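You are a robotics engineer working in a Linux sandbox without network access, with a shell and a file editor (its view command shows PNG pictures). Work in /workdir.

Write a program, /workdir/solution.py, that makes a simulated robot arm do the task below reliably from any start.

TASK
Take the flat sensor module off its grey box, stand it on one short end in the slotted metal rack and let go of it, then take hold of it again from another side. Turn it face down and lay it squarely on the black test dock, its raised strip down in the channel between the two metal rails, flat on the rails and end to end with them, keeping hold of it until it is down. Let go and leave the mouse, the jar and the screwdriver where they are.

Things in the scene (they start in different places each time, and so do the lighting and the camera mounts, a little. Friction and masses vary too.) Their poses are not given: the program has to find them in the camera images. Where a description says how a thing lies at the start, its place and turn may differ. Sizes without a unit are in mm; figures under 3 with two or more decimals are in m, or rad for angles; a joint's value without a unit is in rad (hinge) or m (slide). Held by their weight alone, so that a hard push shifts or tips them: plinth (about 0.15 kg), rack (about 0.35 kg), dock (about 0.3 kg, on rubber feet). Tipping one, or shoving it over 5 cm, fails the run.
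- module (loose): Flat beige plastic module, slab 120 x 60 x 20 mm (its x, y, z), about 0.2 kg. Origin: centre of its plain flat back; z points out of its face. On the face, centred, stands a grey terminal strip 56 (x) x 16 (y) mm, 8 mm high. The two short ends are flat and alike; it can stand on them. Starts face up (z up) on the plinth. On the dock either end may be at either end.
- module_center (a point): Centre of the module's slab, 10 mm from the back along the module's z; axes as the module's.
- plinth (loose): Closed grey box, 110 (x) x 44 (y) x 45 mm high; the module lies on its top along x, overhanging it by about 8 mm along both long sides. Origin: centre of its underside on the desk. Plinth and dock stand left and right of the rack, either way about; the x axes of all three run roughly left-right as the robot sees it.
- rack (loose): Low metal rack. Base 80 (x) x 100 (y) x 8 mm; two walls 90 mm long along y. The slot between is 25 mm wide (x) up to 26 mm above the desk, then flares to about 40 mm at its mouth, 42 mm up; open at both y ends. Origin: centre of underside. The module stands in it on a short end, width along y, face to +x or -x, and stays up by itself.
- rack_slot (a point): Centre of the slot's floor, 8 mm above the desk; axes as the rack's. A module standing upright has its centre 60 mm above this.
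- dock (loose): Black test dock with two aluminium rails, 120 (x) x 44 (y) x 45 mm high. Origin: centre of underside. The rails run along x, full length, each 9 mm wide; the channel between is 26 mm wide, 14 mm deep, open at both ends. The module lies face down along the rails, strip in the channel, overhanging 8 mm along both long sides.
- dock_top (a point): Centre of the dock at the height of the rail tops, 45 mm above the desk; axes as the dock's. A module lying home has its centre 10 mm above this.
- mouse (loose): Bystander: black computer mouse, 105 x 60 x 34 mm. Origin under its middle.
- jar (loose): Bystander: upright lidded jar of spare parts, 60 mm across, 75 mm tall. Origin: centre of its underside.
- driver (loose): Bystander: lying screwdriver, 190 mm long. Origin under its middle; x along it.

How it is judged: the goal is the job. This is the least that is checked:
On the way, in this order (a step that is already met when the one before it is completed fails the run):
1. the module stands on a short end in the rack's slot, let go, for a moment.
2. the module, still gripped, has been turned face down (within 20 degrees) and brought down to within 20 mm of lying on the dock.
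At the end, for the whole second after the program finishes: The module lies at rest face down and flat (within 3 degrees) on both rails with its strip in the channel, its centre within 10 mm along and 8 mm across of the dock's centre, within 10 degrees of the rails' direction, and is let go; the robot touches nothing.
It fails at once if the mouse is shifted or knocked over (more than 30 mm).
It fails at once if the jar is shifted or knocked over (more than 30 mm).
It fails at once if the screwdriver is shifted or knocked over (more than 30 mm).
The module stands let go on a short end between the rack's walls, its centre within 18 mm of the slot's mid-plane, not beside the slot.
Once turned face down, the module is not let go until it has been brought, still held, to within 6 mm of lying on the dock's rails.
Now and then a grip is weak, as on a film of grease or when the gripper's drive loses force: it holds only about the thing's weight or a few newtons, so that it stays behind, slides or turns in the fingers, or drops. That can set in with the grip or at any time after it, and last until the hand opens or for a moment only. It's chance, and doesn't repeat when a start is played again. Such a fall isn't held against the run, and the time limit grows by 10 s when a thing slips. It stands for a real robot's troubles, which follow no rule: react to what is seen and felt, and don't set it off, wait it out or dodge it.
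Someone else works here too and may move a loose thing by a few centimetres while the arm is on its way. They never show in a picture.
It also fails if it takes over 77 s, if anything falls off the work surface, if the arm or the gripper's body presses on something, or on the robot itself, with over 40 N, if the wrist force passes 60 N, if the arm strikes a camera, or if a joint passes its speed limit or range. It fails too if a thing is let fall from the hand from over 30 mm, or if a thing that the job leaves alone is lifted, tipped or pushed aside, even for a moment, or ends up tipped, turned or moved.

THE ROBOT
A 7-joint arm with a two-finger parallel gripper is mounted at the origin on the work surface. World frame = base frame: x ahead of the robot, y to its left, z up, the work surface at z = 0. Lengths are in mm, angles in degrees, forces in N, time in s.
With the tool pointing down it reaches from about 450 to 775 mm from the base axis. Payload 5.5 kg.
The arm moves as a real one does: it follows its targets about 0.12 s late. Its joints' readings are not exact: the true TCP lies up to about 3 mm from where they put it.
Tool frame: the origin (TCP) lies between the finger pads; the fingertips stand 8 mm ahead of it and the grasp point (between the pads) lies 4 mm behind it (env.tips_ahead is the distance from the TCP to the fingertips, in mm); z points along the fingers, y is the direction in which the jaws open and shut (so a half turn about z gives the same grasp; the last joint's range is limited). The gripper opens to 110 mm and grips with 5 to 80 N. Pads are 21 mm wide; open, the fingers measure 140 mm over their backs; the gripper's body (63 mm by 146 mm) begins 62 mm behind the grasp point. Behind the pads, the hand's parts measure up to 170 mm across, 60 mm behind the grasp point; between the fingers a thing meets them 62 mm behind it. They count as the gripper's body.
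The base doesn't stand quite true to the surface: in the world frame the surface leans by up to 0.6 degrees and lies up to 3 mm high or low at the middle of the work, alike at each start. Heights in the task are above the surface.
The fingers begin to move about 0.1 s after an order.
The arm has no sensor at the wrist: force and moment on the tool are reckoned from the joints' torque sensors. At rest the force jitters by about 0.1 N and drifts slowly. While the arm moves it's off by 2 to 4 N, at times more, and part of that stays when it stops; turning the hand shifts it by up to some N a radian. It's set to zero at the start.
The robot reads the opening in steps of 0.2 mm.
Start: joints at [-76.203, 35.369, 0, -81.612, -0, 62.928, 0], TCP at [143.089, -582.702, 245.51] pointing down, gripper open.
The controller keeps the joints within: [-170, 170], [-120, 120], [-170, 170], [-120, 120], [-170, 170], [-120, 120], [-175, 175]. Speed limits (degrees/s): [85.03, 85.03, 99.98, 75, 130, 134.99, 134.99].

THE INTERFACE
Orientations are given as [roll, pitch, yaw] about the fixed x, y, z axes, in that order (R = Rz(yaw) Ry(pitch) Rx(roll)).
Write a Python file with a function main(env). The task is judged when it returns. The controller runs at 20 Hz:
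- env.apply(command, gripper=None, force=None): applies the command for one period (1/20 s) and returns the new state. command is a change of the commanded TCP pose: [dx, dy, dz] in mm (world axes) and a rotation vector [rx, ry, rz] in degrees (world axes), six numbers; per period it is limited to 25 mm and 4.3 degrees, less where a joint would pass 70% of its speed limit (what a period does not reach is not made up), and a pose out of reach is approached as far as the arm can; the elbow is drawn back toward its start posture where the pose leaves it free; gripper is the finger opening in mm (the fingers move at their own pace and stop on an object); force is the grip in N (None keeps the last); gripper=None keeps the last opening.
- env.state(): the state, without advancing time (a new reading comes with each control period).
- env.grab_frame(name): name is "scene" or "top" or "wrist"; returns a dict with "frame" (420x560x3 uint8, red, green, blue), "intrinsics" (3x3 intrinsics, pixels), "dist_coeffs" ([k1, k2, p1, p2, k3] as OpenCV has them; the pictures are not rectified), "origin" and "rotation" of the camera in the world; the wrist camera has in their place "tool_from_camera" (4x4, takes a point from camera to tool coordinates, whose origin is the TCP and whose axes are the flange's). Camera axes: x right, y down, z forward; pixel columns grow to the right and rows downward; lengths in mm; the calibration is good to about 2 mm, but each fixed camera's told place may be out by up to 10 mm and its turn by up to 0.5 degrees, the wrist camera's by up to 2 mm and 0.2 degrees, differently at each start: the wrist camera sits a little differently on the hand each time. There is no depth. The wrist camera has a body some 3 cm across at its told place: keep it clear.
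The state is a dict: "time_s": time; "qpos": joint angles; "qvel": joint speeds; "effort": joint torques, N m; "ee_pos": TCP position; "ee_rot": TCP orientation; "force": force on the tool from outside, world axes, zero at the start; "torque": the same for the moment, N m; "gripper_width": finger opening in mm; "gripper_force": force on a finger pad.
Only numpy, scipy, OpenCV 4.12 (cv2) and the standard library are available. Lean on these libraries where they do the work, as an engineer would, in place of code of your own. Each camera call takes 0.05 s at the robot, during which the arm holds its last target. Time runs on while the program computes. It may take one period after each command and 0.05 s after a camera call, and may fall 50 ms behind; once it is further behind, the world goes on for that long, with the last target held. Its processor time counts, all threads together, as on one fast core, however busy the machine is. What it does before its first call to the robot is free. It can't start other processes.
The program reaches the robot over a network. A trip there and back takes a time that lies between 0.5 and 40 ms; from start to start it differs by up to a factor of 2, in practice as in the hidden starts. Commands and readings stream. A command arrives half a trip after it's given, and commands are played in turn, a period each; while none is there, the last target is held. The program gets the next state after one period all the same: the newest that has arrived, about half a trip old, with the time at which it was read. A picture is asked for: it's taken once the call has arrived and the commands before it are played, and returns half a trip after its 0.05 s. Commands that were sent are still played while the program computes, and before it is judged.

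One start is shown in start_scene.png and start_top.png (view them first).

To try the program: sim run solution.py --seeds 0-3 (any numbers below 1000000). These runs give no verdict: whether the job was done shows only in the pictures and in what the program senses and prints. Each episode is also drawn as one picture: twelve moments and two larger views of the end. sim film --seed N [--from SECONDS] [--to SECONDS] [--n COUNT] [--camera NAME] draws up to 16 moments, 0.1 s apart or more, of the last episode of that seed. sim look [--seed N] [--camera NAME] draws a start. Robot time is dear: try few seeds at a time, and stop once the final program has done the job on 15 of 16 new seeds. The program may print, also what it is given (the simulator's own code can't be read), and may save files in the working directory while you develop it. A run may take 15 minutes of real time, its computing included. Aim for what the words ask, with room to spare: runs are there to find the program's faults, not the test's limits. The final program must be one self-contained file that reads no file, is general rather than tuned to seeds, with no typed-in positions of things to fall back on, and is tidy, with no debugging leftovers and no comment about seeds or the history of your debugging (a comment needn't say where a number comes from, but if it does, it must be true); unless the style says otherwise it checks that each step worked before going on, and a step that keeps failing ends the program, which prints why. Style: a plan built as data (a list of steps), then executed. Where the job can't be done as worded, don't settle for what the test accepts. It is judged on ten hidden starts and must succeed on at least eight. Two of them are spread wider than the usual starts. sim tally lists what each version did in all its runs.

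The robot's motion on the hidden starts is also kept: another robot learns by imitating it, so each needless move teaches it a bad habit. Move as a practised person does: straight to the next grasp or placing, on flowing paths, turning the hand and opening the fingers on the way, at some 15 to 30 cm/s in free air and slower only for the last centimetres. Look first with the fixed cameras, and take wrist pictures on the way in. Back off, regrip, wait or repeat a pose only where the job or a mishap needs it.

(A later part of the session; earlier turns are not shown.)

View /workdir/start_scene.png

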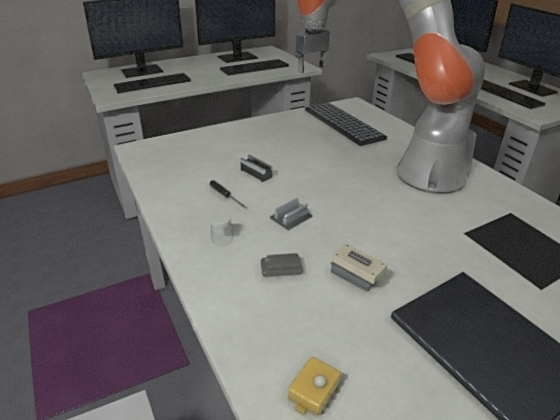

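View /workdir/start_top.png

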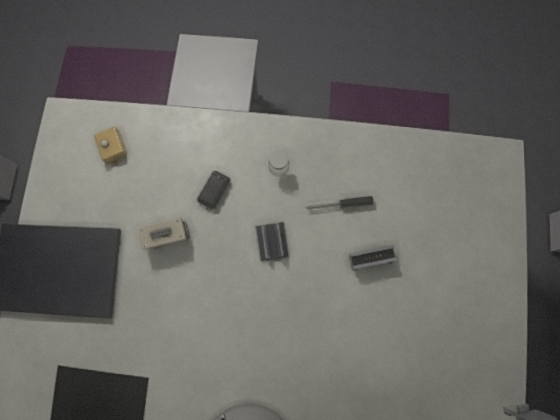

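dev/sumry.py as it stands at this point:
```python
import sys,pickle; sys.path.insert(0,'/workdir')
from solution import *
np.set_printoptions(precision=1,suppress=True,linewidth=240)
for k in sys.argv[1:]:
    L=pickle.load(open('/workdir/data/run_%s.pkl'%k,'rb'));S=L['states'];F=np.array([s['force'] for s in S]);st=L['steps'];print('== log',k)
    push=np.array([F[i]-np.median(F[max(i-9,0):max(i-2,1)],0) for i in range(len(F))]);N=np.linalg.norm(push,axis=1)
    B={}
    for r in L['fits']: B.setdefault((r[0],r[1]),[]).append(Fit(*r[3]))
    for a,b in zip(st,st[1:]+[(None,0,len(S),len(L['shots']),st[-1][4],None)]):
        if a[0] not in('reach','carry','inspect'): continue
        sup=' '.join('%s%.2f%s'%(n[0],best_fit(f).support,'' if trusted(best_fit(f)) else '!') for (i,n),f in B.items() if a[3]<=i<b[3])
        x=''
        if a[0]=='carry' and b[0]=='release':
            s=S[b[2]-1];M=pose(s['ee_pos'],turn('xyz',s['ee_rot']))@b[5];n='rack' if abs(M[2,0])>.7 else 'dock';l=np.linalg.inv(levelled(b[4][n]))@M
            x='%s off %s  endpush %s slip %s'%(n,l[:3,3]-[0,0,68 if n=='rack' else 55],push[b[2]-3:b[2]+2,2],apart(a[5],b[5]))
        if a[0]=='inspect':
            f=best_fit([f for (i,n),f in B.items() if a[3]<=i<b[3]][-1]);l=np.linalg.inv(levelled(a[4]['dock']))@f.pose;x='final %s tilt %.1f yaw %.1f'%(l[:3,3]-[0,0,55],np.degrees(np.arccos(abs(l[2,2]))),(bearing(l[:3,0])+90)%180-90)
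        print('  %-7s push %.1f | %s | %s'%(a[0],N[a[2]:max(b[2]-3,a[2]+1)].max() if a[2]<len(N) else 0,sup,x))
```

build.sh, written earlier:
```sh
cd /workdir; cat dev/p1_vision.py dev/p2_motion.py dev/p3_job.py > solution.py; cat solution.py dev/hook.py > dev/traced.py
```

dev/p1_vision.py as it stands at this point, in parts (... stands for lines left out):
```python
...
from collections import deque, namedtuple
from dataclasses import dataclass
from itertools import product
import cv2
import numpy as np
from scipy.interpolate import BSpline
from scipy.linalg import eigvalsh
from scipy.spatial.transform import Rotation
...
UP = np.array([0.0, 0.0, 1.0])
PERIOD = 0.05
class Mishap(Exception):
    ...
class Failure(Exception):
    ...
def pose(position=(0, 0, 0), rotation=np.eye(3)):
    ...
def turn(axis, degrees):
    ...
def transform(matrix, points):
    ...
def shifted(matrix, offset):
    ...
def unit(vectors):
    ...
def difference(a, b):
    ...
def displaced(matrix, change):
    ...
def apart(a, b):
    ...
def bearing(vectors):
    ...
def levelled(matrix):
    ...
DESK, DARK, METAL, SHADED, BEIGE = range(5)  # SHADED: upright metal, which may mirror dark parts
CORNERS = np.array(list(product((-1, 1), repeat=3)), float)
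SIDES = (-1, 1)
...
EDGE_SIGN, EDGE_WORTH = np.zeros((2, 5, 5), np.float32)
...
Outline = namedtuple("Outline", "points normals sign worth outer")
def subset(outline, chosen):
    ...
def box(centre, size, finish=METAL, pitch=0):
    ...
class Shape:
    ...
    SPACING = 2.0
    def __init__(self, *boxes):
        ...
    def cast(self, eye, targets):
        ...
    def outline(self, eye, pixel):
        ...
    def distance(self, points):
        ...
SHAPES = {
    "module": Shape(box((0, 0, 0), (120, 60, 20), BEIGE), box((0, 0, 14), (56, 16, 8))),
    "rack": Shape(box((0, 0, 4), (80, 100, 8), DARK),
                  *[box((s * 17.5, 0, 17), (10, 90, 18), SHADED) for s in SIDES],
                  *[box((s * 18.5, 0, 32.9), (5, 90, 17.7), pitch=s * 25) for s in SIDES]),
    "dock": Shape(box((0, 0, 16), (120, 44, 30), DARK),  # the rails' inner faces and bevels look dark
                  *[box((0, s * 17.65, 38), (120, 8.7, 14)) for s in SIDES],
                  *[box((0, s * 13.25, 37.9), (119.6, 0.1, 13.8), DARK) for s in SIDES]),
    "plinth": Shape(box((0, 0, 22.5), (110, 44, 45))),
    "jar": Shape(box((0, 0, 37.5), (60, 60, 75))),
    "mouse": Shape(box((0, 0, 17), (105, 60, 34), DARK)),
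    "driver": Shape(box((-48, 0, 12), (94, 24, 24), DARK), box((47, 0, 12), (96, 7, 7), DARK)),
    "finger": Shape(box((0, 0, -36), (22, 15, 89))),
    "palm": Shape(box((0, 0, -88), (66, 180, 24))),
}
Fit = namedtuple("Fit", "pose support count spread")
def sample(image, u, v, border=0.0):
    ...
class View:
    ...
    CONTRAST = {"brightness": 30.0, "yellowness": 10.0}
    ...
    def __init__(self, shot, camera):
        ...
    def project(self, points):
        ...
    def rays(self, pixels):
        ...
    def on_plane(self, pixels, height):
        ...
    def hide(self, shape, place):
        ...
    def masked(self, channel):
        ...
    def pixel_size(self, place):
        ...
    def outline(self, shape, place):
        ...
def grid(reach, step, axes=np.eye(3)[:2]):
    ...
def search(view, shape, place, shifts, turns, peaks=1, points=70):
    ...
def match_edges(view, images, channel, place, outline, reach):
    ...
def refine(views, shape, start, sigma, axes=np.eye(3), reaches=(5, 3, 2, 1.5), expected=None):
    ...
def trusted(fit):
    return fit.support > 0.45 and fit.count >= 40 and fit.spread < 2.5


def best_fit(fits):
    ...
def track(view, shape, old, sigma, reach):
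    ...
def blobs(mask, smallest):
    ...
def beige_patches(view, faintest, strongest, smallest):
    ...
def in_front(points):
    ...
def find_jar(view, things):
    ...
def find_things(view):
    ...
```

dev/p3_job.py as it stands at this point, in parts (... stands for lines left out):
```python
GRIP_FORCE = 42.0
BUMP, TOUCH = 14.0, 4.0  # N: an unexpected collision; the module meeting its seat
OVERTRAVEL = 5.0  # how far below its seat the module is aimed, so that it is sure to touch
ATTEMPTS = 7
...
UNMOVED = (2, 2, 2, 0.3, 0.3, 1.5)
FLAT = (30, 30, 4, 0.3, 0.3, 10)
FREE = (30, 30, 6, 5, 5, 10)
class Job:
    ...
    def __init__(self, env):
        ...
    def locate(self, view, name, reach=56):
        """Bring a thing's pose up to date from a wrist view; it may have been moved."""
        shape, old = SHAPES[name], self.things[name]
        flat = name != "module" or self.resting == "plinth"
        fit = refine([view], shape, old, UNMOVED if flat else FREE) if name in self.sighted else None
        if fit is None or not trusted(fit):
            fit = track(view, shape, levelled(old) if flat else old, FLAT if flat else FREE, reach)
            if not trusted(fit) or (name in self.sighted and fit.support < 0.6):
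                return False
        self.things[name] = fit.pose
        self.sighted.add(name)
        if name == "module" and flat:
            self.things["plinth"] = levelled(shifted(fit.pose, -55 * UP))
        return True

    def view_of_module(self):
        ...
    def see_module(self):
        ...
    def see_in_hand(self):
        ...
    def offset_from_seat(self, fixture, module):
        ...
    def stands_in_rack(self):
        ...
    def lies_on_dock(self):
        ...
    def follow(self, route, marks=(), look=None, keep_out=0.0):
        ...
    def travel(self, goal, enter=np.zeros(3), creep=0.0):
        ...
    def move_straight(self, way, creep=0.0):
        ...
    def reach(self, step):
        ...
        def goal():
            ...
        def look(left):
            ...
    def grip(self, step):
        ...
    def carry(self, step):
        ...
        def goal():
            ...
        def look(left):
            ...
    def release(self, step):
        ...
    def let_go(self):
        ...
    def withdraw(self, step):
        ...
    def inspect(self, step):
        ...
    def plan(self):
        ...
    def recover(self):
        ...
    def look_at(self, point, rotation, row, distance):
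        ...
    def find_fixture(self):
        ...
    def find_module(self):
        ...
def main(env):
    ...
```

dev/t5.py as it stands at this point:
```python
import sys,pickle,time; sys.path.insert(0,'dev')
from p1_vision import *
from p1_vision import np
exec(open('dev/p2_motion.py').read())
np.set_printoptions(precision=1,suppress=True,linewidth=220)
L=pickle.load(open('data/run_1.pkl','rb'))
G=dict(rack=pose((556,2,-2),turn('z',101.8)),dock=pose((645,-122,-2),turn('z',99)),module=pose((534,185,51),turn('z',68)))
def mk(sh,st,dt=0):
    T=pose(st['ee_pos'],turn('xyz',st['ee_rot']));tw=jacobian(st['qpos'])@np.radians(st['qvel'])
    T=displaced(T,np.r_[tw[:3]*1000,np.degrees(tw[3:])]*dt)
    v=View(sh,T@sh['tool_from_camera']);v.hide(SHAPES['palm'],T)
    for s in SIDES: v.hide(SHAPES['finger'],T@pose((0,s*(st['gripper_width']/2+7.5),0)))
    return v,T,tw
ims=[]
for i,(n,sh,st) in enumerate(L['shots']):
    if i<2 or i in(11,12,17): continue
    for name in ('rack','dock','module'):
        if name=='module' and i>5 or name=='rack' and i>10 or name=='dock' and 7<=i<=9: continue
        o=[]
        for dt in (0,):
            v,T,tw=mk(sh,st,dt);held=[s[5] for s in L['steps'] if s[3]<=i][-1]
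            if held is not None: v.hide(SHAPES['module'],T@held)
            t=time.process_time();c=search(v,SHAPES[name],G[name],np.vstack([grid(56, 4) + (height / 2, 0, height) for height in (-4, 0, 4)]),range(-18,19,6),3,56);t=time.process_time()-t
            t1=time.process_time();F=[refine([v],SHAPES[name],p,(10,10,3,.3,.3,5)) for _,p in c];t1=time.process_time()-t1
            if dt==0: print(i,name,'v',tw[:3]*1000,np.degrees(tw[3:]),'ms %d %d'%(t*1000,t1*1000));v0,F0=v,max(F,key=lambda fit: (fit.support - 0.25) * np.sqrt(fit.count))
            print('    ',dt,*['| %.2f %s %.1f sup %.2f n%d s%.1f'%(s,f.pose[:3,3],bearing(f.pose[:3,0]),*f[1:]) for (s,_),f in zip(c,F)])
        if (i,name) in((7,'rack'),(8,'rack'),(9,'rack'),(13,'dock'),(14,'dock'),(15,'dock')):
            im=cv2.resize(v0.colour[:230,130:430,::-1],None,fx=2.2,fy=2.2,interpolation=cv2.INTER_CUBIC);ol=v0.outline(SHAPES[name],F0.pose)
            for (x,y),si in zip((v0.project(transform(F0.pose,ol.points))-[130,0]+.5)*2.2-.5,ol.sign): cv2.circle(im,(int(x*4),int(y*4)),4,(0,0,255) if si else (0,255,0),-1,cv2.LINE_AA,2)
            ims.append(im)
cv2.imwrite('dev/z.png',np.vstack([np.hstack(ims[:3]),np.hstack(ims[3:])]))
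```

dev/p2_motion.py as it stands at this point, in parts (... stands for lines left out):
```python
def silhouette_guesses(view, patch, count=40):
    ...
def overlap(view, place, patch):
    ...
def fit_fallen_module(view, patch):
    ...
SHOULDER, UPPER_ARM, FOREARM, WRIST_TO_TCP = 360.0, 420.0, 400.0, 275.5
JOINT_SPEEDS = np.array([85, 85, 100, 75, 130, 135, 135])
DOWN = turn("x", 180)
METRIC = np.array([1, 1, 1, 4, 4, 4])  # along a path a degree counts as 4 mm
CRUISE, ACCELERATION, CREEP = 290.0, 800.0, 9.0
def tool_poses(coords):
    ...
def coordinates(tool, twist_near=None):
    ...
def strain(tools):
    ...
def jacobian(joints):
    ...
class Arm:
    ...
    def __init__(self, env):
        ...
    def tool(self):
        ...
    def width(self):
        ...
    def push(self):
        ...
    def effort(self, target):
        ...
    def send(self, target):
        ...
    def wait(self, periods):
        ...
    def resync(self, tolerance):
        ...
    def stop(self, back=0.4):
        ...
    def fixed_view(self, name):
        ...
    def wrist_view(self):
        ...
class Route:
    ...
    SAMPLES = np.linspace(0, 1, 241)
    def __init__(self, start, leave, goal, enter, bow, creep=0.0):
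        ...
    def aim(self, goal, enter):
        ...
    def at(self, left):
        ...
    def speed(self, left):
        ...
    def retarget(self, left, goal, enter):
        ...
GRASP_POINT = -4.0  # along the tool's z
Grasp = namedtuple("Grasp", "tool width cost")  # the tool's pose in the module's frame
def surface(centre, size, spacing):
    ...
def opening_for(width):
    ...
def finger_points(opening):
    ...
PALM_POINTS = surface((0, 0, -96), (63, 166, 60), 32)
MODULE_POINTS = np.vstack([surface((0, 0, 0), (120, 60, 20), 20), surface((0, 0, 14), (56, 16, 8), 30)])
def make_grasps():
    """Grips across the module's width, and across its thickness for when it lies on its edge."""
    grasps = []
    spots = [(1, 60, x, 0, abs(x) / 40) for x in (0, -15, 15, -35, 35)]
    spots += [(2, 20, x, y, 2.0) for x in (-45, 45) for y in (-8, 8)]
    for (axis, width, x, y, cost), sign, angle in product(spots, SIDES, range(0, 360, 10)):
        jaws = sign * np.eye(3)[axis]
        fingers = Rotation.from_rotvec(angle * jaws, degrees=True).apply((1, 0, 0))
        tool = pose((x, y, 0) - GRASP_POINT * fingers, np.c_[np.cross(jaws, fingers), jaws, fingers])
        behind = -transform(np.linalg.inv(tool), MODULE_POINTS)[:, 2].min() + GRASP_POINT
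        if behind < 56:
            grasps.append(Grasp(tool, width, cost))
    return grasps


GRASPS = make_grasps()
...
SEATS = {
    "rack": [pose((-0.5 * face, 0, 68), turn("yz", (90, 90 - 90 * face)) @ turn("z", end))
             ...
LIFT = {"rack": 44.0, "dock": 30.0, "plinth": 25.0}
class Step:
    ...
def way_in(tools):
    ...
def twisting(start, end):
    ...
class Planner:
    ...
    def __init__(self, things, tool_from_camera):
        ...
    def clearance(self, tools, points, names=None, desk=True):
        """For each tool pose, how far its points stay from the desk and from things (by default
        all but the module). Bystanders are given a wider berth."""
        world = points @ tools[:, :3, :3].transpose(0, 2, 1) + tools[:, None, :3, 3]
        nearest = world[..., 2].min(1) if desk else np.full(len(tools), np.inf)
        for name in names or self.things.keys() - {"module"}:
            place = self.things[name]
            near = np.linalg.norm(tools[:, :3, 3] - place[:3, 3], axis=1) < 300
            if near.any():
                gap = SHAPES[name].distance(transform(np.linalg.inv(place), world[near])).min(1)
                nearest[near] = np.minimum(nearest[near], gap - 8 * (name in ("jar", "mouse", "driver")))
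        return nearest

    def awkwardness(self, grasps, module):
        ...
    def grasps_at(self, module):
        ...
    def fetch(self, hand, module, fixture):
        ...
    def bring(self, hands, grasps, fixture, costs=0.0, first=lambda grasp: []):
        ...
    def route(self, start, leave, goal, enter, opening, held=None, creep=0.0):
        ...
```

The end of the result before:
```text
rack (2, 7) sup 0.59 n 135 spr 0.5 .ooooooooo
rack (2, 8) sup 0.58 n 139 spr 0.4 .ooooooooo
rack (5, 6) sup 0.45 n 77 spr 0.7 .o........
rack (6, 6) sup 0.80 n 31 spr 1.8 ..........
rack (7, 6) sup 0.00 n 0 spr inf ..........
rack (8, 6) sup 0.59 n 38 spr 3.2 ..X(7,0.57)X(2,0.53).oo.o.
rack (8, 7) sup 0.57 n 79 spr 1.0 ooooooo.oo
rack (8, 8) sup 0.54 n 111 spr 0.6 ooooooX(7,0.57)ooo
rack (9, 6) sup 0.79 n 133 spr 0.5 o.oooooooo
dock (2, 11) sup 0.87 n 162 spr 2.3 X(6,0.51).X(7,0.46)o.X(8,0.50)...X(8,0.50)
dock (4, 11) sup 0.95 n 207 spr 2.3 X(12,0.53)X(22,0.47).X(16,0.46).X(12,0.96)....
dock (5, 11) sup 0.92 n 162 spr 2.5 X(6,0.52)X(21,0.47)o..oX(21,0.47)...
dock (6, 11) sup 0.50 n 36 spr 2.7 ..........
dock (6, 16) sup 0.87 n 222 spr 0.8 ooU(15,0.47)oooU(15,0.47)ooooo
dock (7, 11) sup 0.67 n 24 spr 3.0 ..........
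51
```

```bash
cd /workdir; python3 - <<'E'
s=open('dev/p1_vision.py').read()
s=s.replace("fit.support > 0.45 and fit.count >= 40 and fit.spread < 2.5","fit.support > 0.5 and fit.count >= 40 and fit.spread < 2")
open('dev/p1_vision.py','w').write(s)
s=open('dev/p3_job.py').read()
s=s.replace('''            if not trusted(fit) or (name in self.sighted and fit.support < 0.6):
                return False
''','''        if not trusted(fit):
            if fit.count > 60:  # in full view, yet not there
                self.sighted.discard(name)
            return False
''')
open('dev/p3_job.py','w').write(s)
E
cat > dev/inject.sh <<'E'
# usage: inject.sh name carry_index delay_s duration_s opening seed
cd /workdir; cat dev/traced.py > dev/inj_$1.py; cat >> dev/inj_$1.py <<F
def INJECT(e):
    def hook(g,f):
        c=[s for s in _L['steps'] if s[0]=='carry']
        if len(c)>$2 and g<60 and not [s for s in _L['steps'] if s[0]=='grip' and s[1]>c[$2][1]]:
            t=e.state()['time_s']-c[$2][1]
            if $3<=t<$3+$4: return $5,f
        return g,f
    return hook
F
sim run dev/inj_$1.py --seeds $6
E
sh dev/build.sh
sh dev/inject.sh a 0 1.0 0.4 64 8; sh dev/inject.sh b 1 1.4 0.4 64 9; sh dev/inject.sh c 0 0 9 61 10; sh dev/inject.sh d 1 0 9 61 11
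```

```text
seed 8: ran (23.27 s, 0.16 s of it while the program computed)
  peaks (forces smoothed over 0.04 s; joint_speed as a share of its limit): {'wrist_N': 18.38, 'joint_speed': 0.64}; upsets: ['rack was moved 16 mm at 2.8 s']
  printed:
    5.8 s: the module has shifted in the fingers
    The module lies face down on the dock.
    log 10 plan@0.0 reach@0.0 grip@5.2 carry@5.5 recover@5.8 release@7.1 plan@7.3 reach@7.3 grip@8.6 carry@8.9 release@13.0 reach@13.2 grip@16.2 carry@16.5 release@21.1 withdraw@21.3 inspect@21.9
seed 8 drawn, picture: /workdir/pics/film_12_8.png
1 run
seed 9: ran (22.88 s, 0.94 s of it while the program computed)
  peaks (forces smoothed over 0.04 s; joint_speed as a share of its limit): {'wrist_N': 15.92, 'joint_speed': 0.61}; upsets: ['rack was moved 22 mm at 3.2 s']
  printed:
    13.1 s: the module has slipped out of the fingers
    The module lies face down on the dock.
    log 11 plan@0.0 reach@0.0 grip@4.2 carry@4.5 release@8.0 reach@8.2 grip@10.8 carry@11.1 recover@13.1 plan@14.4 reach@14.4 grip@17.1 carry@17.4 release@20.7 withdraw@20.9 inspect@21.5
seed 9 drawn, picture: /workdir/pics/film_13_9.png
1 run
seed 10: ran (20.37 s, 0.23 s of it while the program computed)
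  peaks (forces smoothed over 0.04 s; joint_speed as a share of its limit): {'wrist_N': 19.12, 'joint_speed': 0.65}
  printed:
    5.4 s: the module has shifted in the fingers
    The module lies face down on the dock.
    log 12 plan@0.0 reach@0.0 grip@4.8 carry@5.1 recover@5.4 release@6.0 plan@6.2 reach@6.2 grip@7.1 carry@7.4 release@11.0 reach@11.2 grip@14.0 carry@14.3 release@18.2 withdraw@18.4 inspect@19.0
seed 10 drawn, picture: /workdir/pics/film_14_10.png
1 run
seed 11: ran (21.6 s, 0.3 s of it while the program computed)
  peaks (forces smoothed over 0.04 s; joint_speed as a share of its limit): {'wrist_N': 14.33, 'joint_speed': 0.64}
  printed:
    12.9 s: the module has shifted in the fingers
    The module lies face down on the dock.
    log 13 plan@0.0 reach@0.0 grip@4.9 carry@5.2 release@9.0 reach@9.2 grip@12.3 carry@12.6 recover@12.9 release@13.4 plan@13.6 reach@13.6 grip@14.8 carry@15.1 release@19.4 withdraw@19.6 inspect@20.2
seed 11 drawn, picture: /workdir/pics/film_15_11.png
1 run
```

```bash
cd /workdir; python3 dev/show.py 10 s 5.0 7.4; python3 dev/show.py 11 | tail -18; python3 dev/sumry.py 10 11 12 13;  python3 dev/show.py 10 | head -16
```

View /workdir/dev/m.png

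View /workdir/pics/film_13_9.png

```text
5.03 [621.6 226.4  55. ] cmd [ -2.2 -13.8 -37.5  -0.   -0.    0. ] F [-0.7  4.5  2.5] w 92.0 gf 0.0 92
5.08 [621.5 225.6  52.9] cmd [-0.6 -3.2 -8.2 -0.  -0.   0. ] F [-0.5  4.5  2.1] w 92.0 gf 0.0 92
5.12 [621.3 225.1  51.3] cmd [ -0.9  -5.8 -15.6  -0.   -0.    0. ] F [-0.3  4.7  2.2] w 92.0 gf 0.0 92
5.17 [621.3 224.7  50.3] cmd [-0.1 -0.3 -0.5 -0.  -0.   0. ] F [-0.1  4.6  2.3] w 92.0 gf 0.0 92
5.22 [621.3 224.4  49.7] cmd [0. 0. 0. 0. 0. 0.] F [-0.1  4.9  2.7] w 92.0 gf 0.0 42
5.28 [621.3 224.3  49.5] cmd [0. 0. 0. 0. 0. 0.] F [-0.1  4.6  2.7] w 92.0 gf 0.0 42
5.33 [621.3 224.3  49.4] cmd [0. 0. 0. 0. 0. 0.] F [0.1 4.3 2.5] w 83.0 gf 0.0 42
5.38 [621.3 224.3  49.3] cmd [0. 0. 0. 0. 0. 0.] F [-0.3  4.2  2.6] w 66.1 gf 0.0 42
5.42 [621.3 224.3  49.3] cmd [0. 0. 0. 0. 0. 0.] F [-0.2  4.2  3. ] w 60.0 gf 41.8 42
5.47 [621.3 224.3  49.3] cmd [0. 0. 0. 0. 0. 0.] F [-0.3  4.1  3.4] w 60.0 gf 41.8 42
5.53 [621.3 224.3  49.4] cmd [ 0.  0. 40.  0.  0.  0.] F [0.2 4.  1.4] w 60.0 gf 41.8 42
5.58 [621.2 224.3  50. ] cmd [-0.  0. 80.  0.  0.  0.] F [ 0.1  4.7 -1.6] w 60.0 gf 41.8 42
5.62 [621.1 224.2  52. ] cmd [  0.   0. 120.   0.   0.   0.] F [-0.7  4.6 -2.3] w 59.8 gf 42.0 42
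5.67 [621.1 224.2  55.8] cmd [  0.    0.  119.6   0.    0.    0. ] F [-1.2  4.2 -2.3] w 59.8 gf 42.0 42
5.72 [621.2 224.2  60.8] cmd [ 0.  -0.  68.9  0.   0.   0. ] F [-0.5  3.8 -0.9] w 59.8 gf 42.0 42
5.78 [621.3 224.3  65.7] cmd [ -4.8 -11.2  55.7   5.3  -1.   -0.1] F [-0.2  4.8  0.5] w 59.8 gf 42.0 42
5.88 [621.3 224.   71.8] cmd [0. 0. 0. 0. 0. 0.] F [-1.3  3.8  0.9] w 59.8 gf 42.0 42
5.92 [621.2 223.9  72.9] cmd [0. 0. 0. 0. 0. 0.] F [-1.1  4.   0.1] w 59.8 gf 42.0 42
5.97 [621.1 223.8  73.2] cmd [0. 0. 0. 0. 0. 0.] F [-0.8  4.   0.1] w 59.8 gf 42.0 42
6.08 [621.  223.8  73.3] cmd [ -2.5   5.5 -39.5  -0.    0.    0. ] F [-1.   3.7  0.5] w 59.8 gf 42.0 42
6.12 [621.1 223.9  72.7] cmd [ -3.    6.6 -47.3   0.   -0.   -0. ] F [-0.5  3.   1.2] w 59.8 gf 42.0 42
6.17 [621.  224.1  71.2] cmd [ -2.5   5.5 -39.6  -0.    0.    0. ] F [-0.5  3.6  0.2] w 59.8 gf 42.0 42
6.22 [620.8 224.3  69.3] cmd [ -2.2   4.8 -34.2   0.   -0.    0. ] F [ 0.1  3.1 -0.7] w 59.8 gf 42.0 42
6.28 [620.6 224.6  67.4] cmd [ -1.9   4.1 -29.5  -0.   -0.   -0. ] F [-0.9  3.9 -0.8] w 59.8 gf 42.0 42
6.33 [620.5 224.8  65.7] cmd [ -1.6   3.5 -25.4   0.   -0.   -0. ] F [-0.9  6.   0.3] w 59.8 gf 42.0 42
6.38 [620.4 225.   64.2] cmd [ -1.4   3.1 -21.9   0.    0.    0. ] F [-0.8  5.4 -0.5] w 59.8 gf 42.0 42
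6.42 [620.3 225.2  62.9] cmd [ -1.2   2.6 -18.9  -0.   -0.   -0. ] F [-0.6  4.5  0.2] w 59.8 gf 42.0 42
6.47 [620.3 225.4  61.8] cmd [ -1.    2.3 -16.3   0.    0.    0. ] F [0.4 4.2 0.3] w 59.8 gf 42.0 42
6.53 [620.2 225.5  60.8] cmd [ -0.9   2.  -14.   -0.   -0.   -0. ] F [-0.   3.9 -0.4] w 59.8 gf 42.0 64
6.58 [620.2 225.6  60. ] cmd [ -0.8   1.7 -12.1  -0.    0.    0. ] F [-0.6  3.8 -0.3] w 59.8 gf 42.0 64
6.62 [620.1 225.7  59.3] cmd [ -0.7   1.5 -10.4   0.    0.    0. ] F [-0.2  3.8  1.6] w 62.4 gf 0.0 64
6.67 [620.1 225.8  58.7] cmd [-0.6  1.3 -9.   0.   0.   0. ] F [-1.   3.9  2. ] w 63.4 gf 0.0 64
6.72 [620.1 225.9  58.2] cmd [-0.6  1.2 -8.9 -0.  -0.  -0. ] F [-0.4  4.   2. ] w 63.9 gf 0.0 64
6.78 [620.  225.9  57.7] cmd [-0.6  1.2 -8.9  0.   0.   0. ] F [-0.3  3.6  1.8] w 63.9 gf 0.0 64
6.83 [620.  226.   57.2] cmd [-0.6  1.2 -8.9 -0.  -0.  -0. ] F [-0.1  4.1  1.5] w 63.9 gf 0.0 64
6.88 [620.  226.1  56.8] cmd [-0.6  1.2 -8.9  0.   0.   0. ] F [0.5 3.7 1.4] w 63.9 gf 0.0 64
6.92 [620.  226.1  56.3] cmd [-0.6  1.2 -8.9  0.   0.   0. ] F [0.4 4.1 1.3] w 63.9 gf 0.0 42
6.97 [619.9 226.2  55.9] cmd [-0.6  1.2 -8.9 -0.  -0.  -0. ] F [0.3 4.6 1.5] w 63.9 gf 0.0 42
7.03 [619.9 226.2  55.5] cmd [-0.6  1.2 -8.9  0.   0.   0. ] F [-0.9  4.3  9.6] w 59.8 gf 42.0 42
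7.08 [619.9 226.2  55.5] cmd [ 2.2 -4.3 29.  -0.3 -0.1 -0.1] F [-1.5  4.9 14.3] w 59.8 gf 42.0 42
7.18 [619.9 226.2  55.7] cmd [0. 0. 0. 0. 0. 0.] F [-0.2  4.4 -0.1] w 59.8 gf 42.0 92.01599999999999
7.23 [619.9 226.2  55.8] cmd [0. 0. 0. 0. 0. 0.] F [-0.   4.3 -0.6] w 59.8 gf 42.0 92.01599999999999
7.28 [619.9 226.2  55.9] cmd [0. 0. 0. 0. 0. 0.] F [-0.1  4.6  1. ] w 69.0 gf 0.0 92.01599999999999
7.33 [620.  226.2  55.9] cmd [0. 0. 0. 0. 0. 0.] F [-0.1  4.5  1. ] w 83.0 gf 0.0 92.01599999999999
7.38 [619.9 226.2  56. ] cmd [ 3.8 25.3 30.7  0.   0.   0. ] F [-0.   3.7  0.7] w 88.8 gf 0.0 92
8 6.81 carry module (1) [ 586.1 -111.1  114.2] up [89.7 -0.1  0.3] yaw 162.9 sup 0.75 n 114 spr 0.6 hand [-0.1  0.2 -3.7] 39.6
8 6.81 carry rack (1) [ 583.3 -113.4    0.4] up [ 0.1 -0.1 89.9] yaw 162.6 sup 0.62 n 145 spr 0.5
9 10.21 reach module (4) [ 583.  -112.5   66.8] up [88.9 -0.7  0.8] yaw 162.2 sup 0.89 n 70 spr 0.5 hand [13.1 -0.3 23.7] 46.5
10 11.37 carry module (1) [ 582.9 -112.8   79.4] up [88.8 -0.7  0.9] yaw 162.1 sup 0.81 n 78 spr 0.5 hand [-0.2  0.4 -3.8] 49.9
11 14.42 recover rack (4) [ 583.3 -113.4    0.4] up [ 0.  0. 90.] yaw 162.6 sup 0.00 n 0 spr inf
11 14.42 recover dock (4) [493.2 210.7   2.2] up [-0.  0. 90.] yaw -163.7 sup 0.55 n 239 spr 1.8
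11 14.42 recover module (56) [508.5  68.7  17.3] up [  0.1  -3.1 -86.9] yaw 170.3 sup 0.88 n 102 spr 1.4 hand [-98.7 -26.6 186.5] 89.8
12 15.82 reach module (4) [508.6  67.2  16.6] up [  0.5  -1.2 -88.6] yaw 170.0 sup 0.61 n 97 spr 0.9 hand [-40.9  -2.2  98.5] 68.1
13 16.07 reach module (1) [508.9  67.4  16.3] up [  0.6  -0.2 -89.4] yaw 170.0 sup 0.67 n 99 spr 0.7 hand [-16.7   0.5  83.5] 62.7
14 16.38 reach module (1) [509.   68.4  16.5] up [  0.7   0.1 -89.3] yaw 170.1 sup 0.72 n 105 spr 0.5 hand [-1.3  0.3 54.5] 59.8
15 17.68 carry module (1) [509.3  67.8  34.2] up [  0.9  -0.  -89.1] yaw 170.0 sup 0.74 n 78 spr 0.4 hand [-2.1  0.5 -1.5] 59.8
16 18.73 carry module (1) [463.  162.8 154.4] up [  0.9  -0.1 -89.1] yaw -170.4 sup 0.91 n 80 spr 0.5 hand [-2.1  0.4 -1.5] 59.7
16 18.73 carry dock (4) [492.7 212.2  -2.1] up [-0.  -0.1 89.9] yaw -163.4 sup 0.80 n 112 spr 1.7
17 19.02 carry module (1) [484.3 197.9 111.3] up [  0.3   0.1 -89.7] yaw -165.2 sup 0.92 n 78 spr 0.5 hand [-2.2  0.3 -1.6] 59.7
17 19.02 carry dock (1) [492.  211.    0.3] up [-0.1 -0.2 89.8] yaw -163.2 sup 0.83 n 108 spr 1.1
18 19.33 carry module (1) [492.1 211.   83.4] up [ -0.1  -0.  -89.9] yaw -163.4 sup 0.90 n 78 spr 0.6 hand [-2.1  0.3 -1.6] 59.8
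18 19.33 carry dock (1) [492.2 210.4   1.4] up [-0.2 -0.2 89.7] yaw -163.5 sup 0.83 n 115 spr 1.0
19 21.53 inspect module (1) [492.5 210.1  53.7] up [  1.2   0.2 -88.8] yaw -163.5 sup 0.85 n 98 spr 0.6 hand [-2.9  0.3 66.9] 58.6
== log 10
  reach   push 3.0 | m0.98 m0.89 m0.93 | 
  carry   push 5.0 | m0.86 | 
  reach   push 4.6 | m0.99 | 
  carry   push 5.5 | m1.00 m0.91 r0.89 m0.86 r0.80 m0.77 r0.72 | rack off [ 0.8 -0.   1.8]  endpush [-0.3 16.5 22.7  7.   0.1] slip [2.  0.5]
  reach   push 3.5 | m0.80 | 
  carry   push 5.1 | m0.72 m0.91 d0.71 m0.92 d0.56 m0.86 d0.68 | dock off [ 0.  -0.  -1.4]  endpush [1.  5.4 8.7 6.2 2.1] slip [0.3 0.4]
  inspect push 0.0 | m0.98 | final [ 0.6 -0.1 -2.3] tilt 0.4 yaw -0.0
== log 11
  reach   push 3.6 | m0.95! m0.91 m0.64 | 
  carry   push 3.2 | m0.93 m0.71 r0.85 m0.79 r0.76 m0.75 r0.62 | rack off [ 0.7 -0.1  1.1]  endpush [-0.2 14.2 20.   5.7 -0.3] slip [0.4 0.5]
  reach   push 2.5 | m0.89 | 
  carry   push 5.2 | m0.81 | 
  reach   push 4.6 | m0.61 m0.67 m0.72 | 
  carry   push 3.2 | m0.74 m0.91 d0.80 m0.92 d0.83 m0.90 d0.83 | dock off [ 0.1 -0.  -2.6]  endpush [ 3.7  9.1 11.   7.5  3.4] slip [1.1 0.4]
  inspect push 0.0 | m0.85 | final [-0.4 -0.2 -2.7] tilt 1.2 yaw -0.0
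== log 12
  reach   push 3.0 | m0.97! m1.00 m0.94 | 
  carry   push 3.4 | m0.80 | 
  reach   push 4.5 | m1.00 | 
  carry   push 5.9 | m0.97 m0.95 r0.81 m0.96 r0.84 m0.97 r0.79 | rack off [ 0.7 -0.   0.9]  endpush [ 2.5 20.  26.7  9.5  1.7] slip [1.  0.2]
  reach   push 3.6 | m0.88 | 
  carry   push 6.8 | m0.82 m0.92 d0.72 m0.90 d0.67 m0.88 d0.86 | dock off [ 0.  -0.  -0.1]  endpush [1.2 5.4 8.7 6.4 2.1] slip [1.3 0.6]
  inspect push 0.0 | m1.00 | final [ 0.3 -0.2 -1. ] tilt 0.4 yaw 0.1
== log 13
  reach   push 3.3 | m0.52! m0.92 m0.99 | 
  carry   push 4.4 | m1.00 m1.00 r0.82 m0.99 r0.82 m1.00 r0.64 | rack off [0.6 0.  2. ]  endpush [ 0.9 12.3 20.4  5.6  0.7] slip [1.6 0.4]
  reach   push 3.3 | m0.90 | 
  carry   push 3.4 | m0.82 | 
  reach   push 3.5 | m0.86 | 
  carry   push 6.0 | m0.70 m0.72 d0.90 m0.81 d0.67 m0.77 d0.83 | dock off [0.  0.  1.3]  endpush [-0.3  4.3  8.2  5.3  2. ] slip [1.1 0.4]
  inspect push 0.0 | m0.87 | final [0.2 0.2 0.8] tilt 0.1 yaw 0.3
top module [614.9 185.   55. ] 81.3
top dock [ 544.3 -321.8   -0. ] 84.5
top rack [539.4  33.3  -0. ] 79.1
2 3.72 reach module (4) [617.4 193.4  52.5] up [ 0. -0. 90.] yaw 171.6 sup 0.98 n 64 spr 1.2 hand [72.3 21.7 50.7] 53.4
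3 4.12 reach module (1) [616.8 192.6  51.5] up [ 0. -0. 90.] yaw 171.4 sup 0.89 n 128 spr 0.8 hand [19.7  5.2 74.2] 51.0
4 4.47 reach module (1) [616.4 192.2  52.4] up [-0.1 -0.1 89.9] yaw 171.4 sup 0.93 n 151 spr 0.4 hand [-9.2 -0.4 66.8] 50.1
5 5.78 carry module (6) [617.9 189.8  64.6] up [ 5.7 -0.  84.3] yaw 171.7 sup 0.86 n 143 spr 0.5 hand [-25.8   1.8  23.1] 44.3
6 5.97 recover module (1) [617.8 189.3  72.1] up [ 5.8 -0.1 84.2] yaw 171.5 sup 0.86 n 144 spr 0.5 hand [-25.9   1.8  23. ] 44.4
7 7.08 recover module (6) [616.5 192.1  51.7] up [ 1.1 -0.1 88.9] yaw 171.6 sup 0.89 n 144 spr 0.5 hand [-23.9   1.7  24.9] 49.0
8 7.93 reach module (4) [616.9 192.4  50.6] up [ 0. -0. 90.] yaw 171.5 sup 0.99 n 137 spr 0.5 hand [-2.8  1.7 37.6] 52.3
9 9.23 carry module (1) [617.  193.   68.1] up [-0.3 -0.1 89.7] yaw 171.6 sup 1.00 n 158 spr 0.4 hand [-11.7   1.7   4.4] 50.4
10 11.28 carry module (1) [553.4  61.5 129.7] up [73.4 -0.4 16.6] yaw 169.3 sup 0.91 n 156 spr 0.4 hand [-11.7   1.8   4.2] 50.2
10 11.28 carry rack (4) [550.7  52.9  -1.3] up [-0. -0. 90.] yaw 168.8 sup 0.89 n 130 spr 0.6
11 11.69 carry module (1) [550.3  53.3 123.8] up [85.8 -0.   4.2] yaw 168.8 sup 0.86 n 157 spr 0.4 hand [-11.7   1.8   3.8] 50.1
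11 11.69 carry rack (1) [550.6  52.9  -1.4] up [ 0.1 -0.  89.9] yaw 168.5 sup 0.80 n 130 spr 0.5
12 11.94 carry module (1) [550.   51.3 109.6] up [89.8  0.  -0.2] yaw 168.6 sup 0.77 n 157 spr 0.4 hand [-12.    1.8   3.7] 49.7
```

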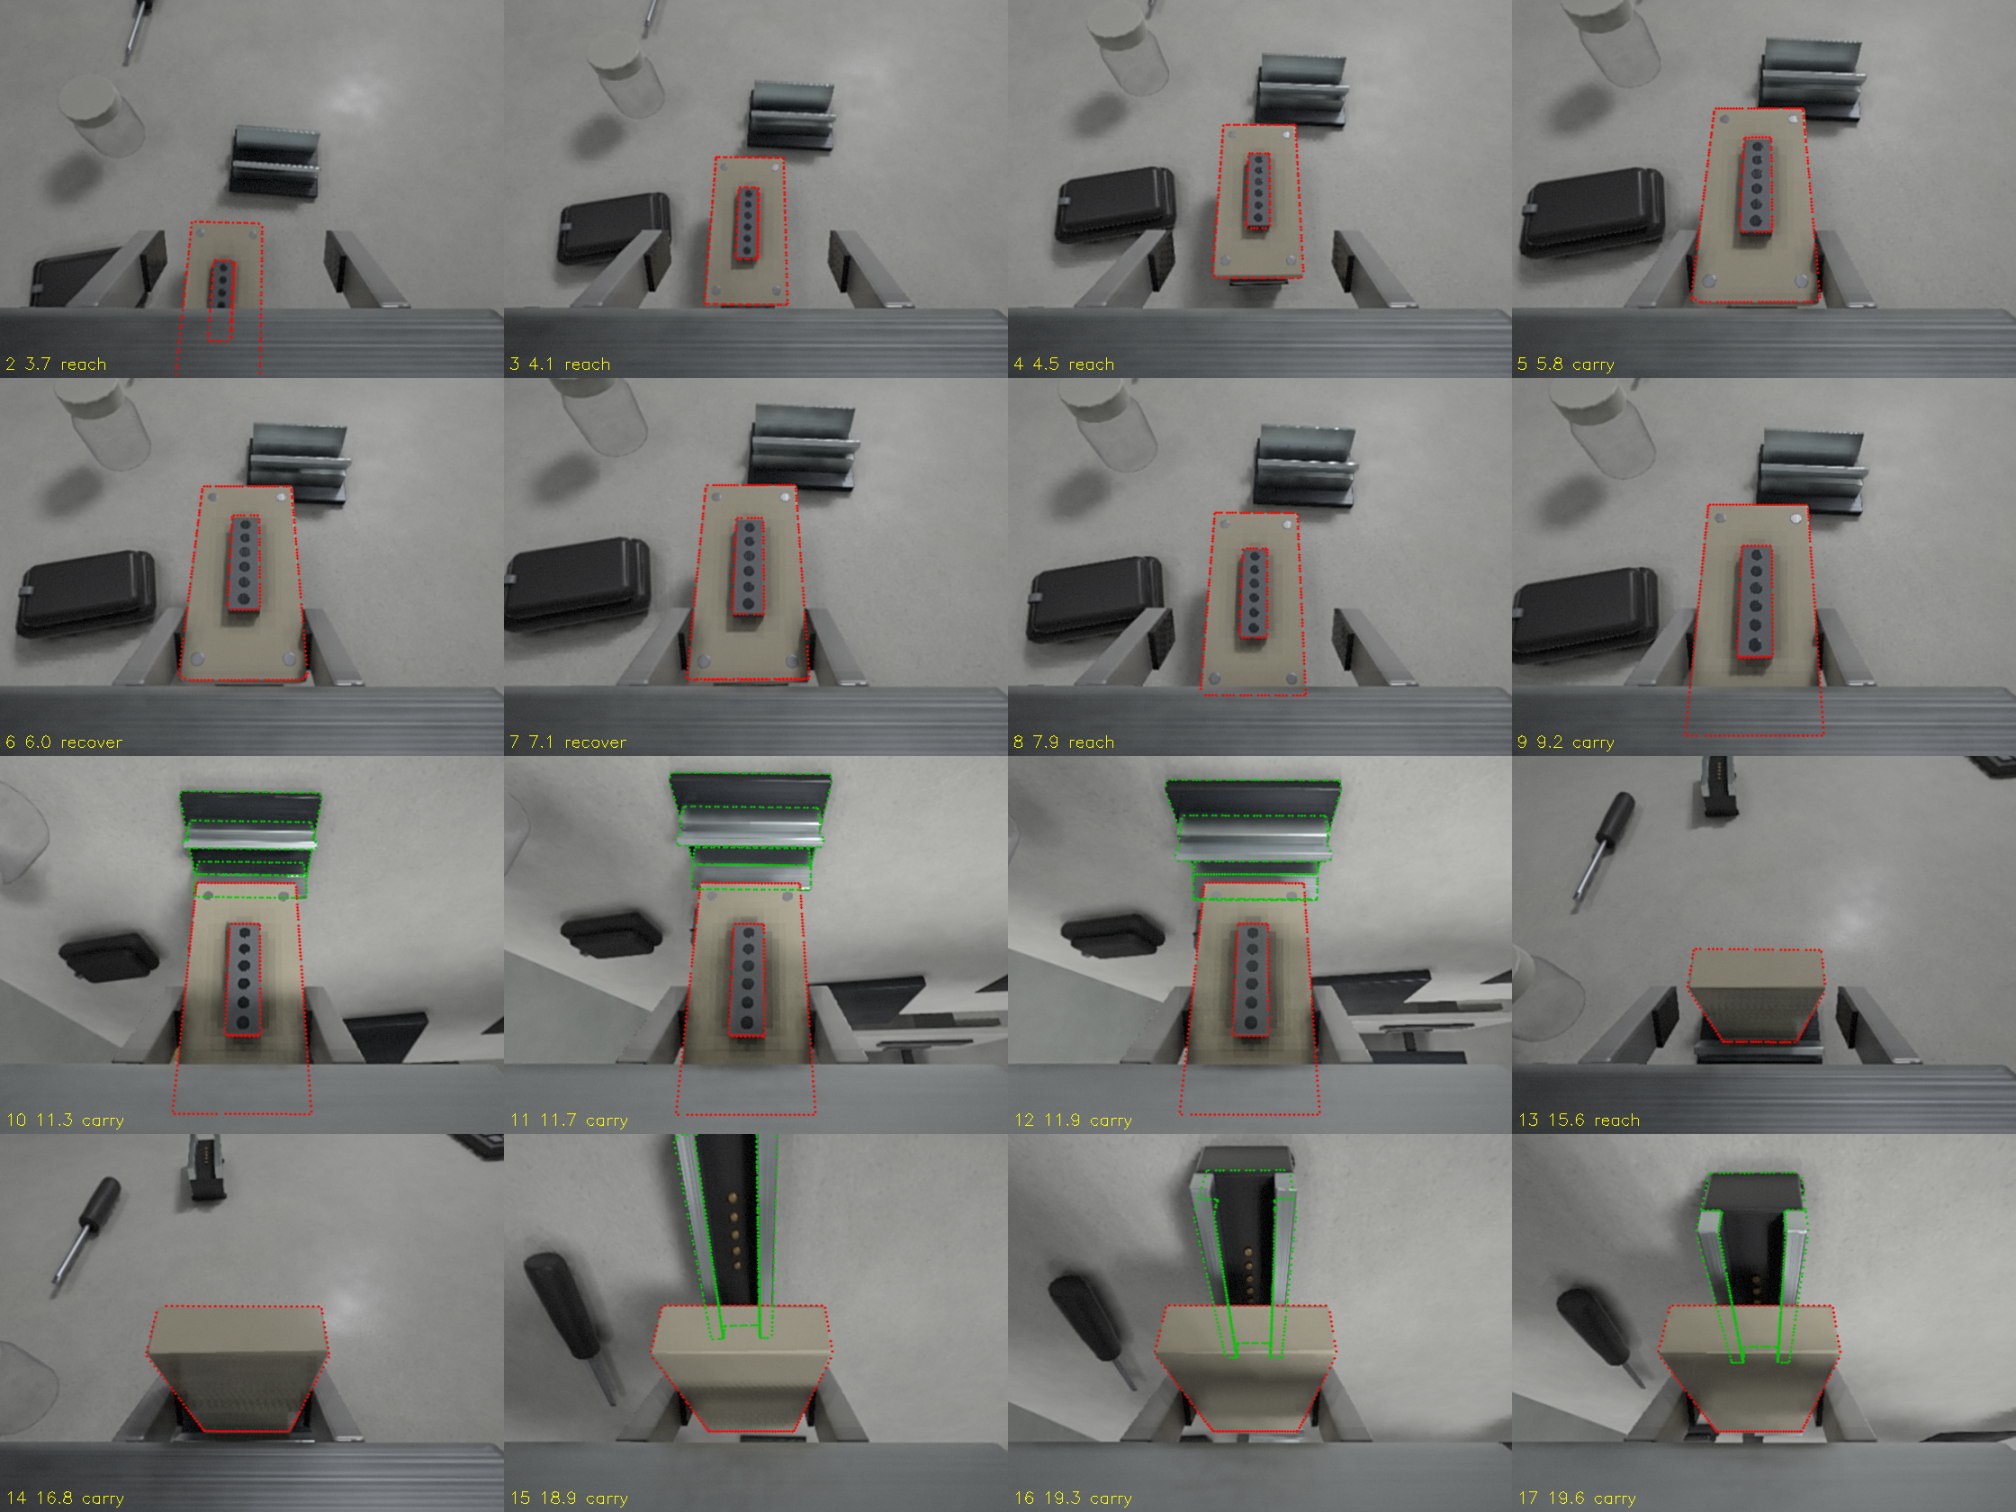

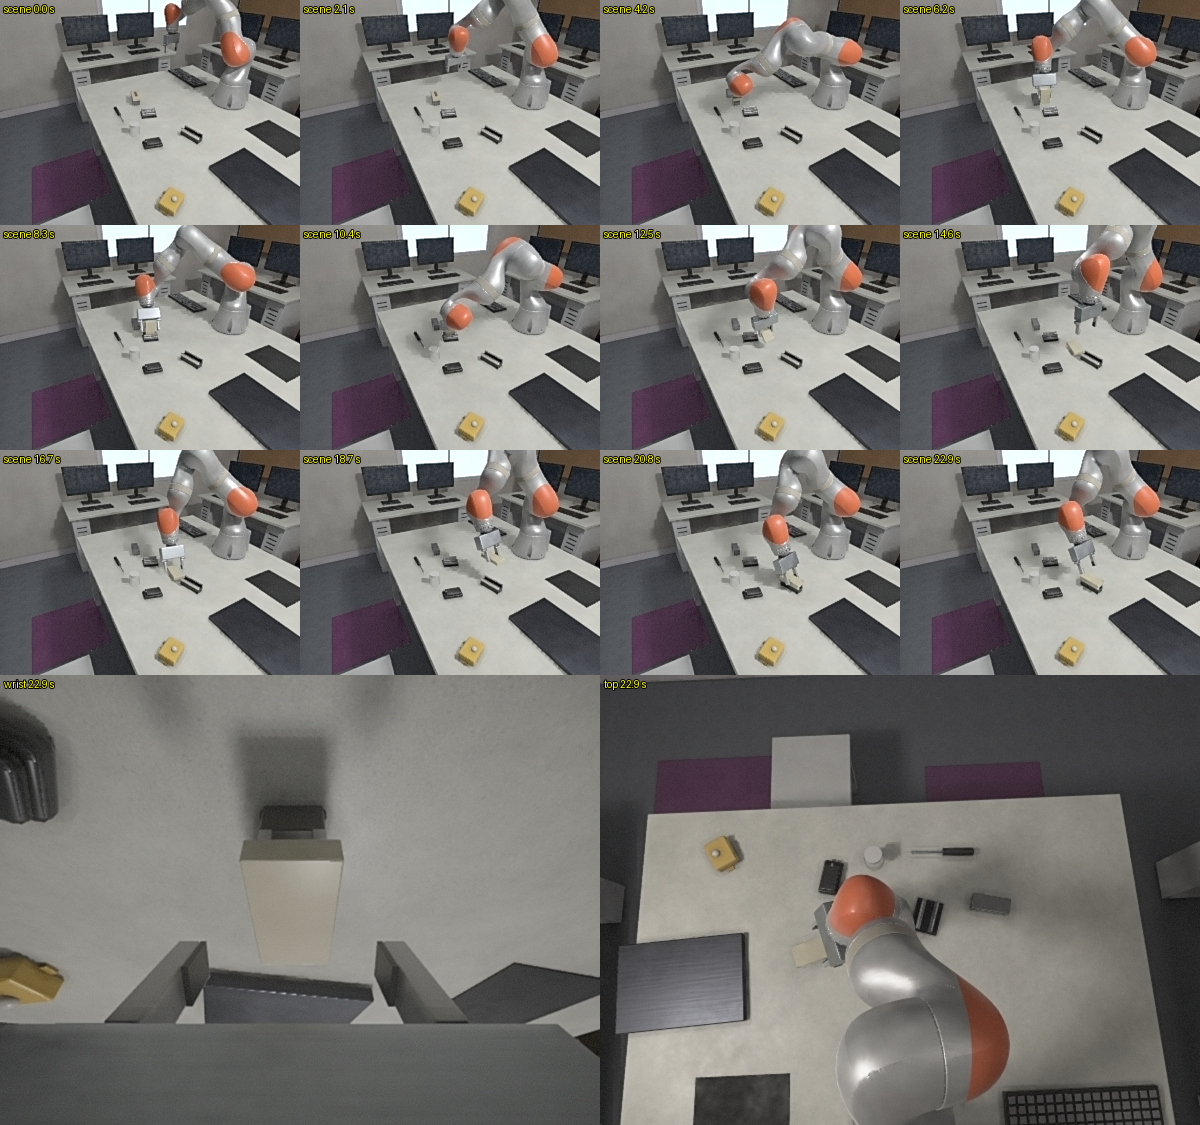

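```bash
cd /workdir; python3 - <<'E'
s=open('dev/p2_motion.py').read()
a=s.index('    spots = [(1, 60');b=s.index('        behind = ')
s=s[:a]+'''    spots = [(1, 60, x, 0, back, (x / 20) ** 2 + back / 30) for x in (0, -15, 15, -32, 32) for back in (0, 6)]
    spots += [(2, 20, x, y, 0, 3.0) for x in (-43, 43) for y in (-8, 8)]
    for (axis, width, x, y, back, cost), sign, angle in product(spots, SIDES, range(0, 360, 10)):
        jaws = sign * np.eye(3)[axis]
        fingers = Rotation.from_rotvec(angle * jaws, degrees=True).apply((1, 0, 0))
        tool = pose((x, y, 0) - (GRASP_POINT + back) * fingers, np.c_[np.cross(jaws, fingers), jaws, fingers])
'''+s[b:]
s=s.replace('''    """Grips across the module's width, and across its thickness for when it lies on its edge."""''','''    """Grips across the module's width, and across its thickness for when it lies on its edge.
    Those away from its centre cost more, as its weight then turns it in the fingers."""''')
s=s.replace('''                gap = SHAPES[name].distance(transform(np.linalg.inv(place), world[near])).min(1)
                nearest[near] = np.minimum(nearest[near], gap - 8 * (name in ("jar", "mouse", "driver")))
''','''                local = transform(np.linalg.inv(place), world[near])
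                if name in BYSTANDERS:
                    local[..., :2] -= np.clip(local[..., :2], -10, 10)
                nearest[near] = np.minimum(nearest[near], SHAPES[name].distance(local).min(1))
''')
s=s.replace('''LIFT = {''','''BYSTANDERS = ("jar", "mouse", "driver")
LIFT = {''')
open('dev/p2_motion.py','w').write(s)
s=open('dev/p3_job.py').read()
a=s.index('        fit = refine([view], shape, old, UNMOVED');b=s.index('        if not trusted(fit):\n            if fit.count')
s=s[:a]+'''        fits = [refine([view], shape, old, UNMOVED if flat else FREE)] if name in self.sighted else []
        if not fits or fits[0].support < 0.7:
            fits.append(track(view, shape, levelled(old) if flat else old, FLAT if flat else FREE, reach))
        fit = max(fits, key=lambda f: (trusted(f), f.support + 0.05 * (f is fits[0])))
'''+s[b:]
open('dev/p3_job.py','w').write(s)
E
cat > dev/drops.sh <<'E'
cd /workdir; cat dev/traced.py > dev/inj_r.py; cat >> dev/inj_r.py <<F
def INJECT(e):
    st={}
    def hook(g,f):
        if not st:
            r=np.random.default_rng(int(_L['shots'][0][1]['intrinsics'][0,0]*1000)+$2);st.update(i=int(r.integers(2)),t=r.uniform(.5,2.8));print('inject',st)
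        c=[s for s in _L['steps'] if s[0]=='carry']
        if len(c)==st['i']+1 and g<60 and _L['steps'][-1][0]=='carry':
            if st['t']<=e.state()['time_s']-c[-1][1]<st['t']+.3: return 61.5,f
        return g,f
    return hook
F
sim run dev/inj_r.py --seeds $1
E
sh dev/build.sh; python3 dev/show.py 10 | grep dock; sh dev/drops.sh 12-19 0
```

```text
top dock [ 544.3 -321.8   -0. ] 84.5
15 18.95 carry dock (4) [ 547.6 -304.4    4.1] up [ 0.   0.1 89.9] yaw 174.6 sup 0.71 n 188 spr 0.6
16 19.31 carry dock (1) [ 547.  -306.4    6.2] up [ 0.   0.1 89.9] yaw 174.5 sup 0.56 n 182 spr 0.7
17 19.61 carry dock (5) [ 545.8 -317.8    5.5] up [-0.3 -0.  89.7] yaw 174.8 sup 0.68 n 167 spr 0.7
seed 12: stopped at 6.97 s: the force at the wrist passed 60 N (6.97 s, 0.43 s of it while the program computed)
  peaks (forces smoothed over 0.04 s; joint_speed as a share of its limit): {'wrist_N': 61.18, 'joint_speed': 0.63}
  printed:
    inject {'i': 0, 't': 2.2687042574805165}
    log 15 plan@0.0 reach@0.0 grip@3.9 carry@4.2
seed 13: ran (20.19 s, 0.45 s of it while the program computed)
  peaks (forces smoothed over 0.04 s; joint_speed as a share of its limit): {'wrist_N': 13.94, 'joint_speed': 0.65}; upsets: ['rack was moved 32 mm at 5.8 s']
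  printed:
    inject {'i': 0, 't': 2.2687042574805165}
    7.5 s: the module has shifted in the fingers
    8.0 s: the hand has bumped into something
    The module lies face down on the dock.
    log 16 plan@0.0 reach@0.0 grip@4.6 carry@4.9 recover@7.5 plan@7.7 carry@7.7 recover@8.0 plan@8.2 carry@8.2 release@10.6 reach@10.8 grip@13.9 carry@14.2 release@18.0 withdraw@18.2 inspect@18.8
seed 14: stopped at 7.30 s: the force at the wrist passed 60 N (7.3 s, 0.33 s of it while the program computed)
  peaks (forces smoothed over 0.04 s; joint_speed as a share of its limit): {'wrist_N': 61.81, 'joint_speed': 0.62}
  printed:
    inject {'i': 0, 't': 2.2687042574805165}
    log 14 plan@0.0 reach@0.0 grip@4.1 carry@4.4
seed 15: ran (19.98 s, 0.18 s of it while the program computed)
  peaks (forces smoothed over 0.04 s; joint_speed as a share of its limit): {'wrist_N': 13.86, 'joint_speed': 0.67}
  printed:
    inject {'i': 0, 't': 2.2687042574805165}
    8.0 s: the module has shifted in the fingers
    The module lies face down on the dock.
    log 17 plan@0.0 reach@0.0 grip@5.1 carry@5.4 recover@8.0 plan@8.2 carry@8.2 release@10.2 reach@10.4 grip@13.3 carry@13.6 release@17.8 withdraw@18.0 inspect@18.6
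seed 16: ran (20.9 s, 0.6 s of it while the program computed)
  peaks (forces smoothed over 0.04 s; joint_speed as a share of its limit): {'wrist_N': 56.56, 'joint_speed': 0.65}; upsets: ['rack was moved 20 mm at 6.2 s']
  printed:
    inject {'i': 0, 't': 2.2687042574805165}
    8.1 s: the hand has bumped into something
    8.8 s: the module has shifted in the fingers
    The module lies face down on the dock.
    log 18 plan@0.0 reach@0.0 grip@4.9 carry@5.2 recover@8.1 plan@8.2 carry@8.2 recover@8.8 plan@9.0 carry@9.0 release@11.5 reach@11.7 grip@14.6 carry@14.9 release@18.7 withdraw@18.9 inspect@19.6
seed 17: ran (31.5 s, 1.64 s of it while the program computed)
  peaks (forces smoothed over 0.04 s; joint_speed as a share of its limit): {'wrist_N': 17.85, 'joint_speed': 0.66}
  printed:
    inject {'i': 0, 't': 2.2687042574805165}
    8.7 s: the module has slipped out of the fingers
    13.2 s: the hand has bumped into something
    The module lies face down on the dock.
    log 20 plan@0.0 reach@0.0 grip@5.6 carry@5.9 recover@8.7 plan@10.2 reach@10.2 recover@13.2 plan@14.8 reach@14.8 grip@17.3 carry@17.6 release@21.6 reach@21.8 grip@24.9 carry@25.2 release@29.3 withdraw@29.5 inspect@30.1
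seed 18: stopped at 7.30 s: the force at the wrist passed 60 N (7.3 s, 0.45 s of it while the program computed)
  peaks (forces smoothed over 0.04 s; joint_speed as a share of its limit): {'wrist_N': 62.4, 'joint_speed': 0.61}; upsets: ['rack was moved 35 mm at 3.0 s']
  printed:
    inject {'i': 0, 't': 2.2687042574805165}
    log 19 plan@0.0 reach@0.0 grip@4.2 carry@4.5
seed 19: stopped at 7.30 s: the force at the wrist passed 60 N (7.3 s, 0.31 s of it while the program computed)
  peaks (forces smoothed over 0.04 s; joint_speed as a share of its limit): {'wrist_N': 62.05, 'joint_speed': 0.62}
  printed:
    inject {'i': 0, 't': 2.2687042574805165}
    log 21 plan@0.0 reach@0.0 grip@4.2 carry@4.5
seed 12 drawn, picture: /workdir/pics/film_23_12.png
seed 13 drawn, picture: /workdir/pics/film_23_13.png
seed 14 drawn, picture: /workdir/pics/film_23_14.png
seed 15 drawn, picture: /workdir/pics/film_23_15.png
seed 16 drawn, picture: /workdir/pics/film_23_16.png
seed 17 drawn, picture: /workdir/pics/film_23_17.png
seed 18 drawn, picture: /workdir/pics/film_23_18.png
seed 19 drawn, picture: /workdir/pics/film_23_19.png
8 run
```

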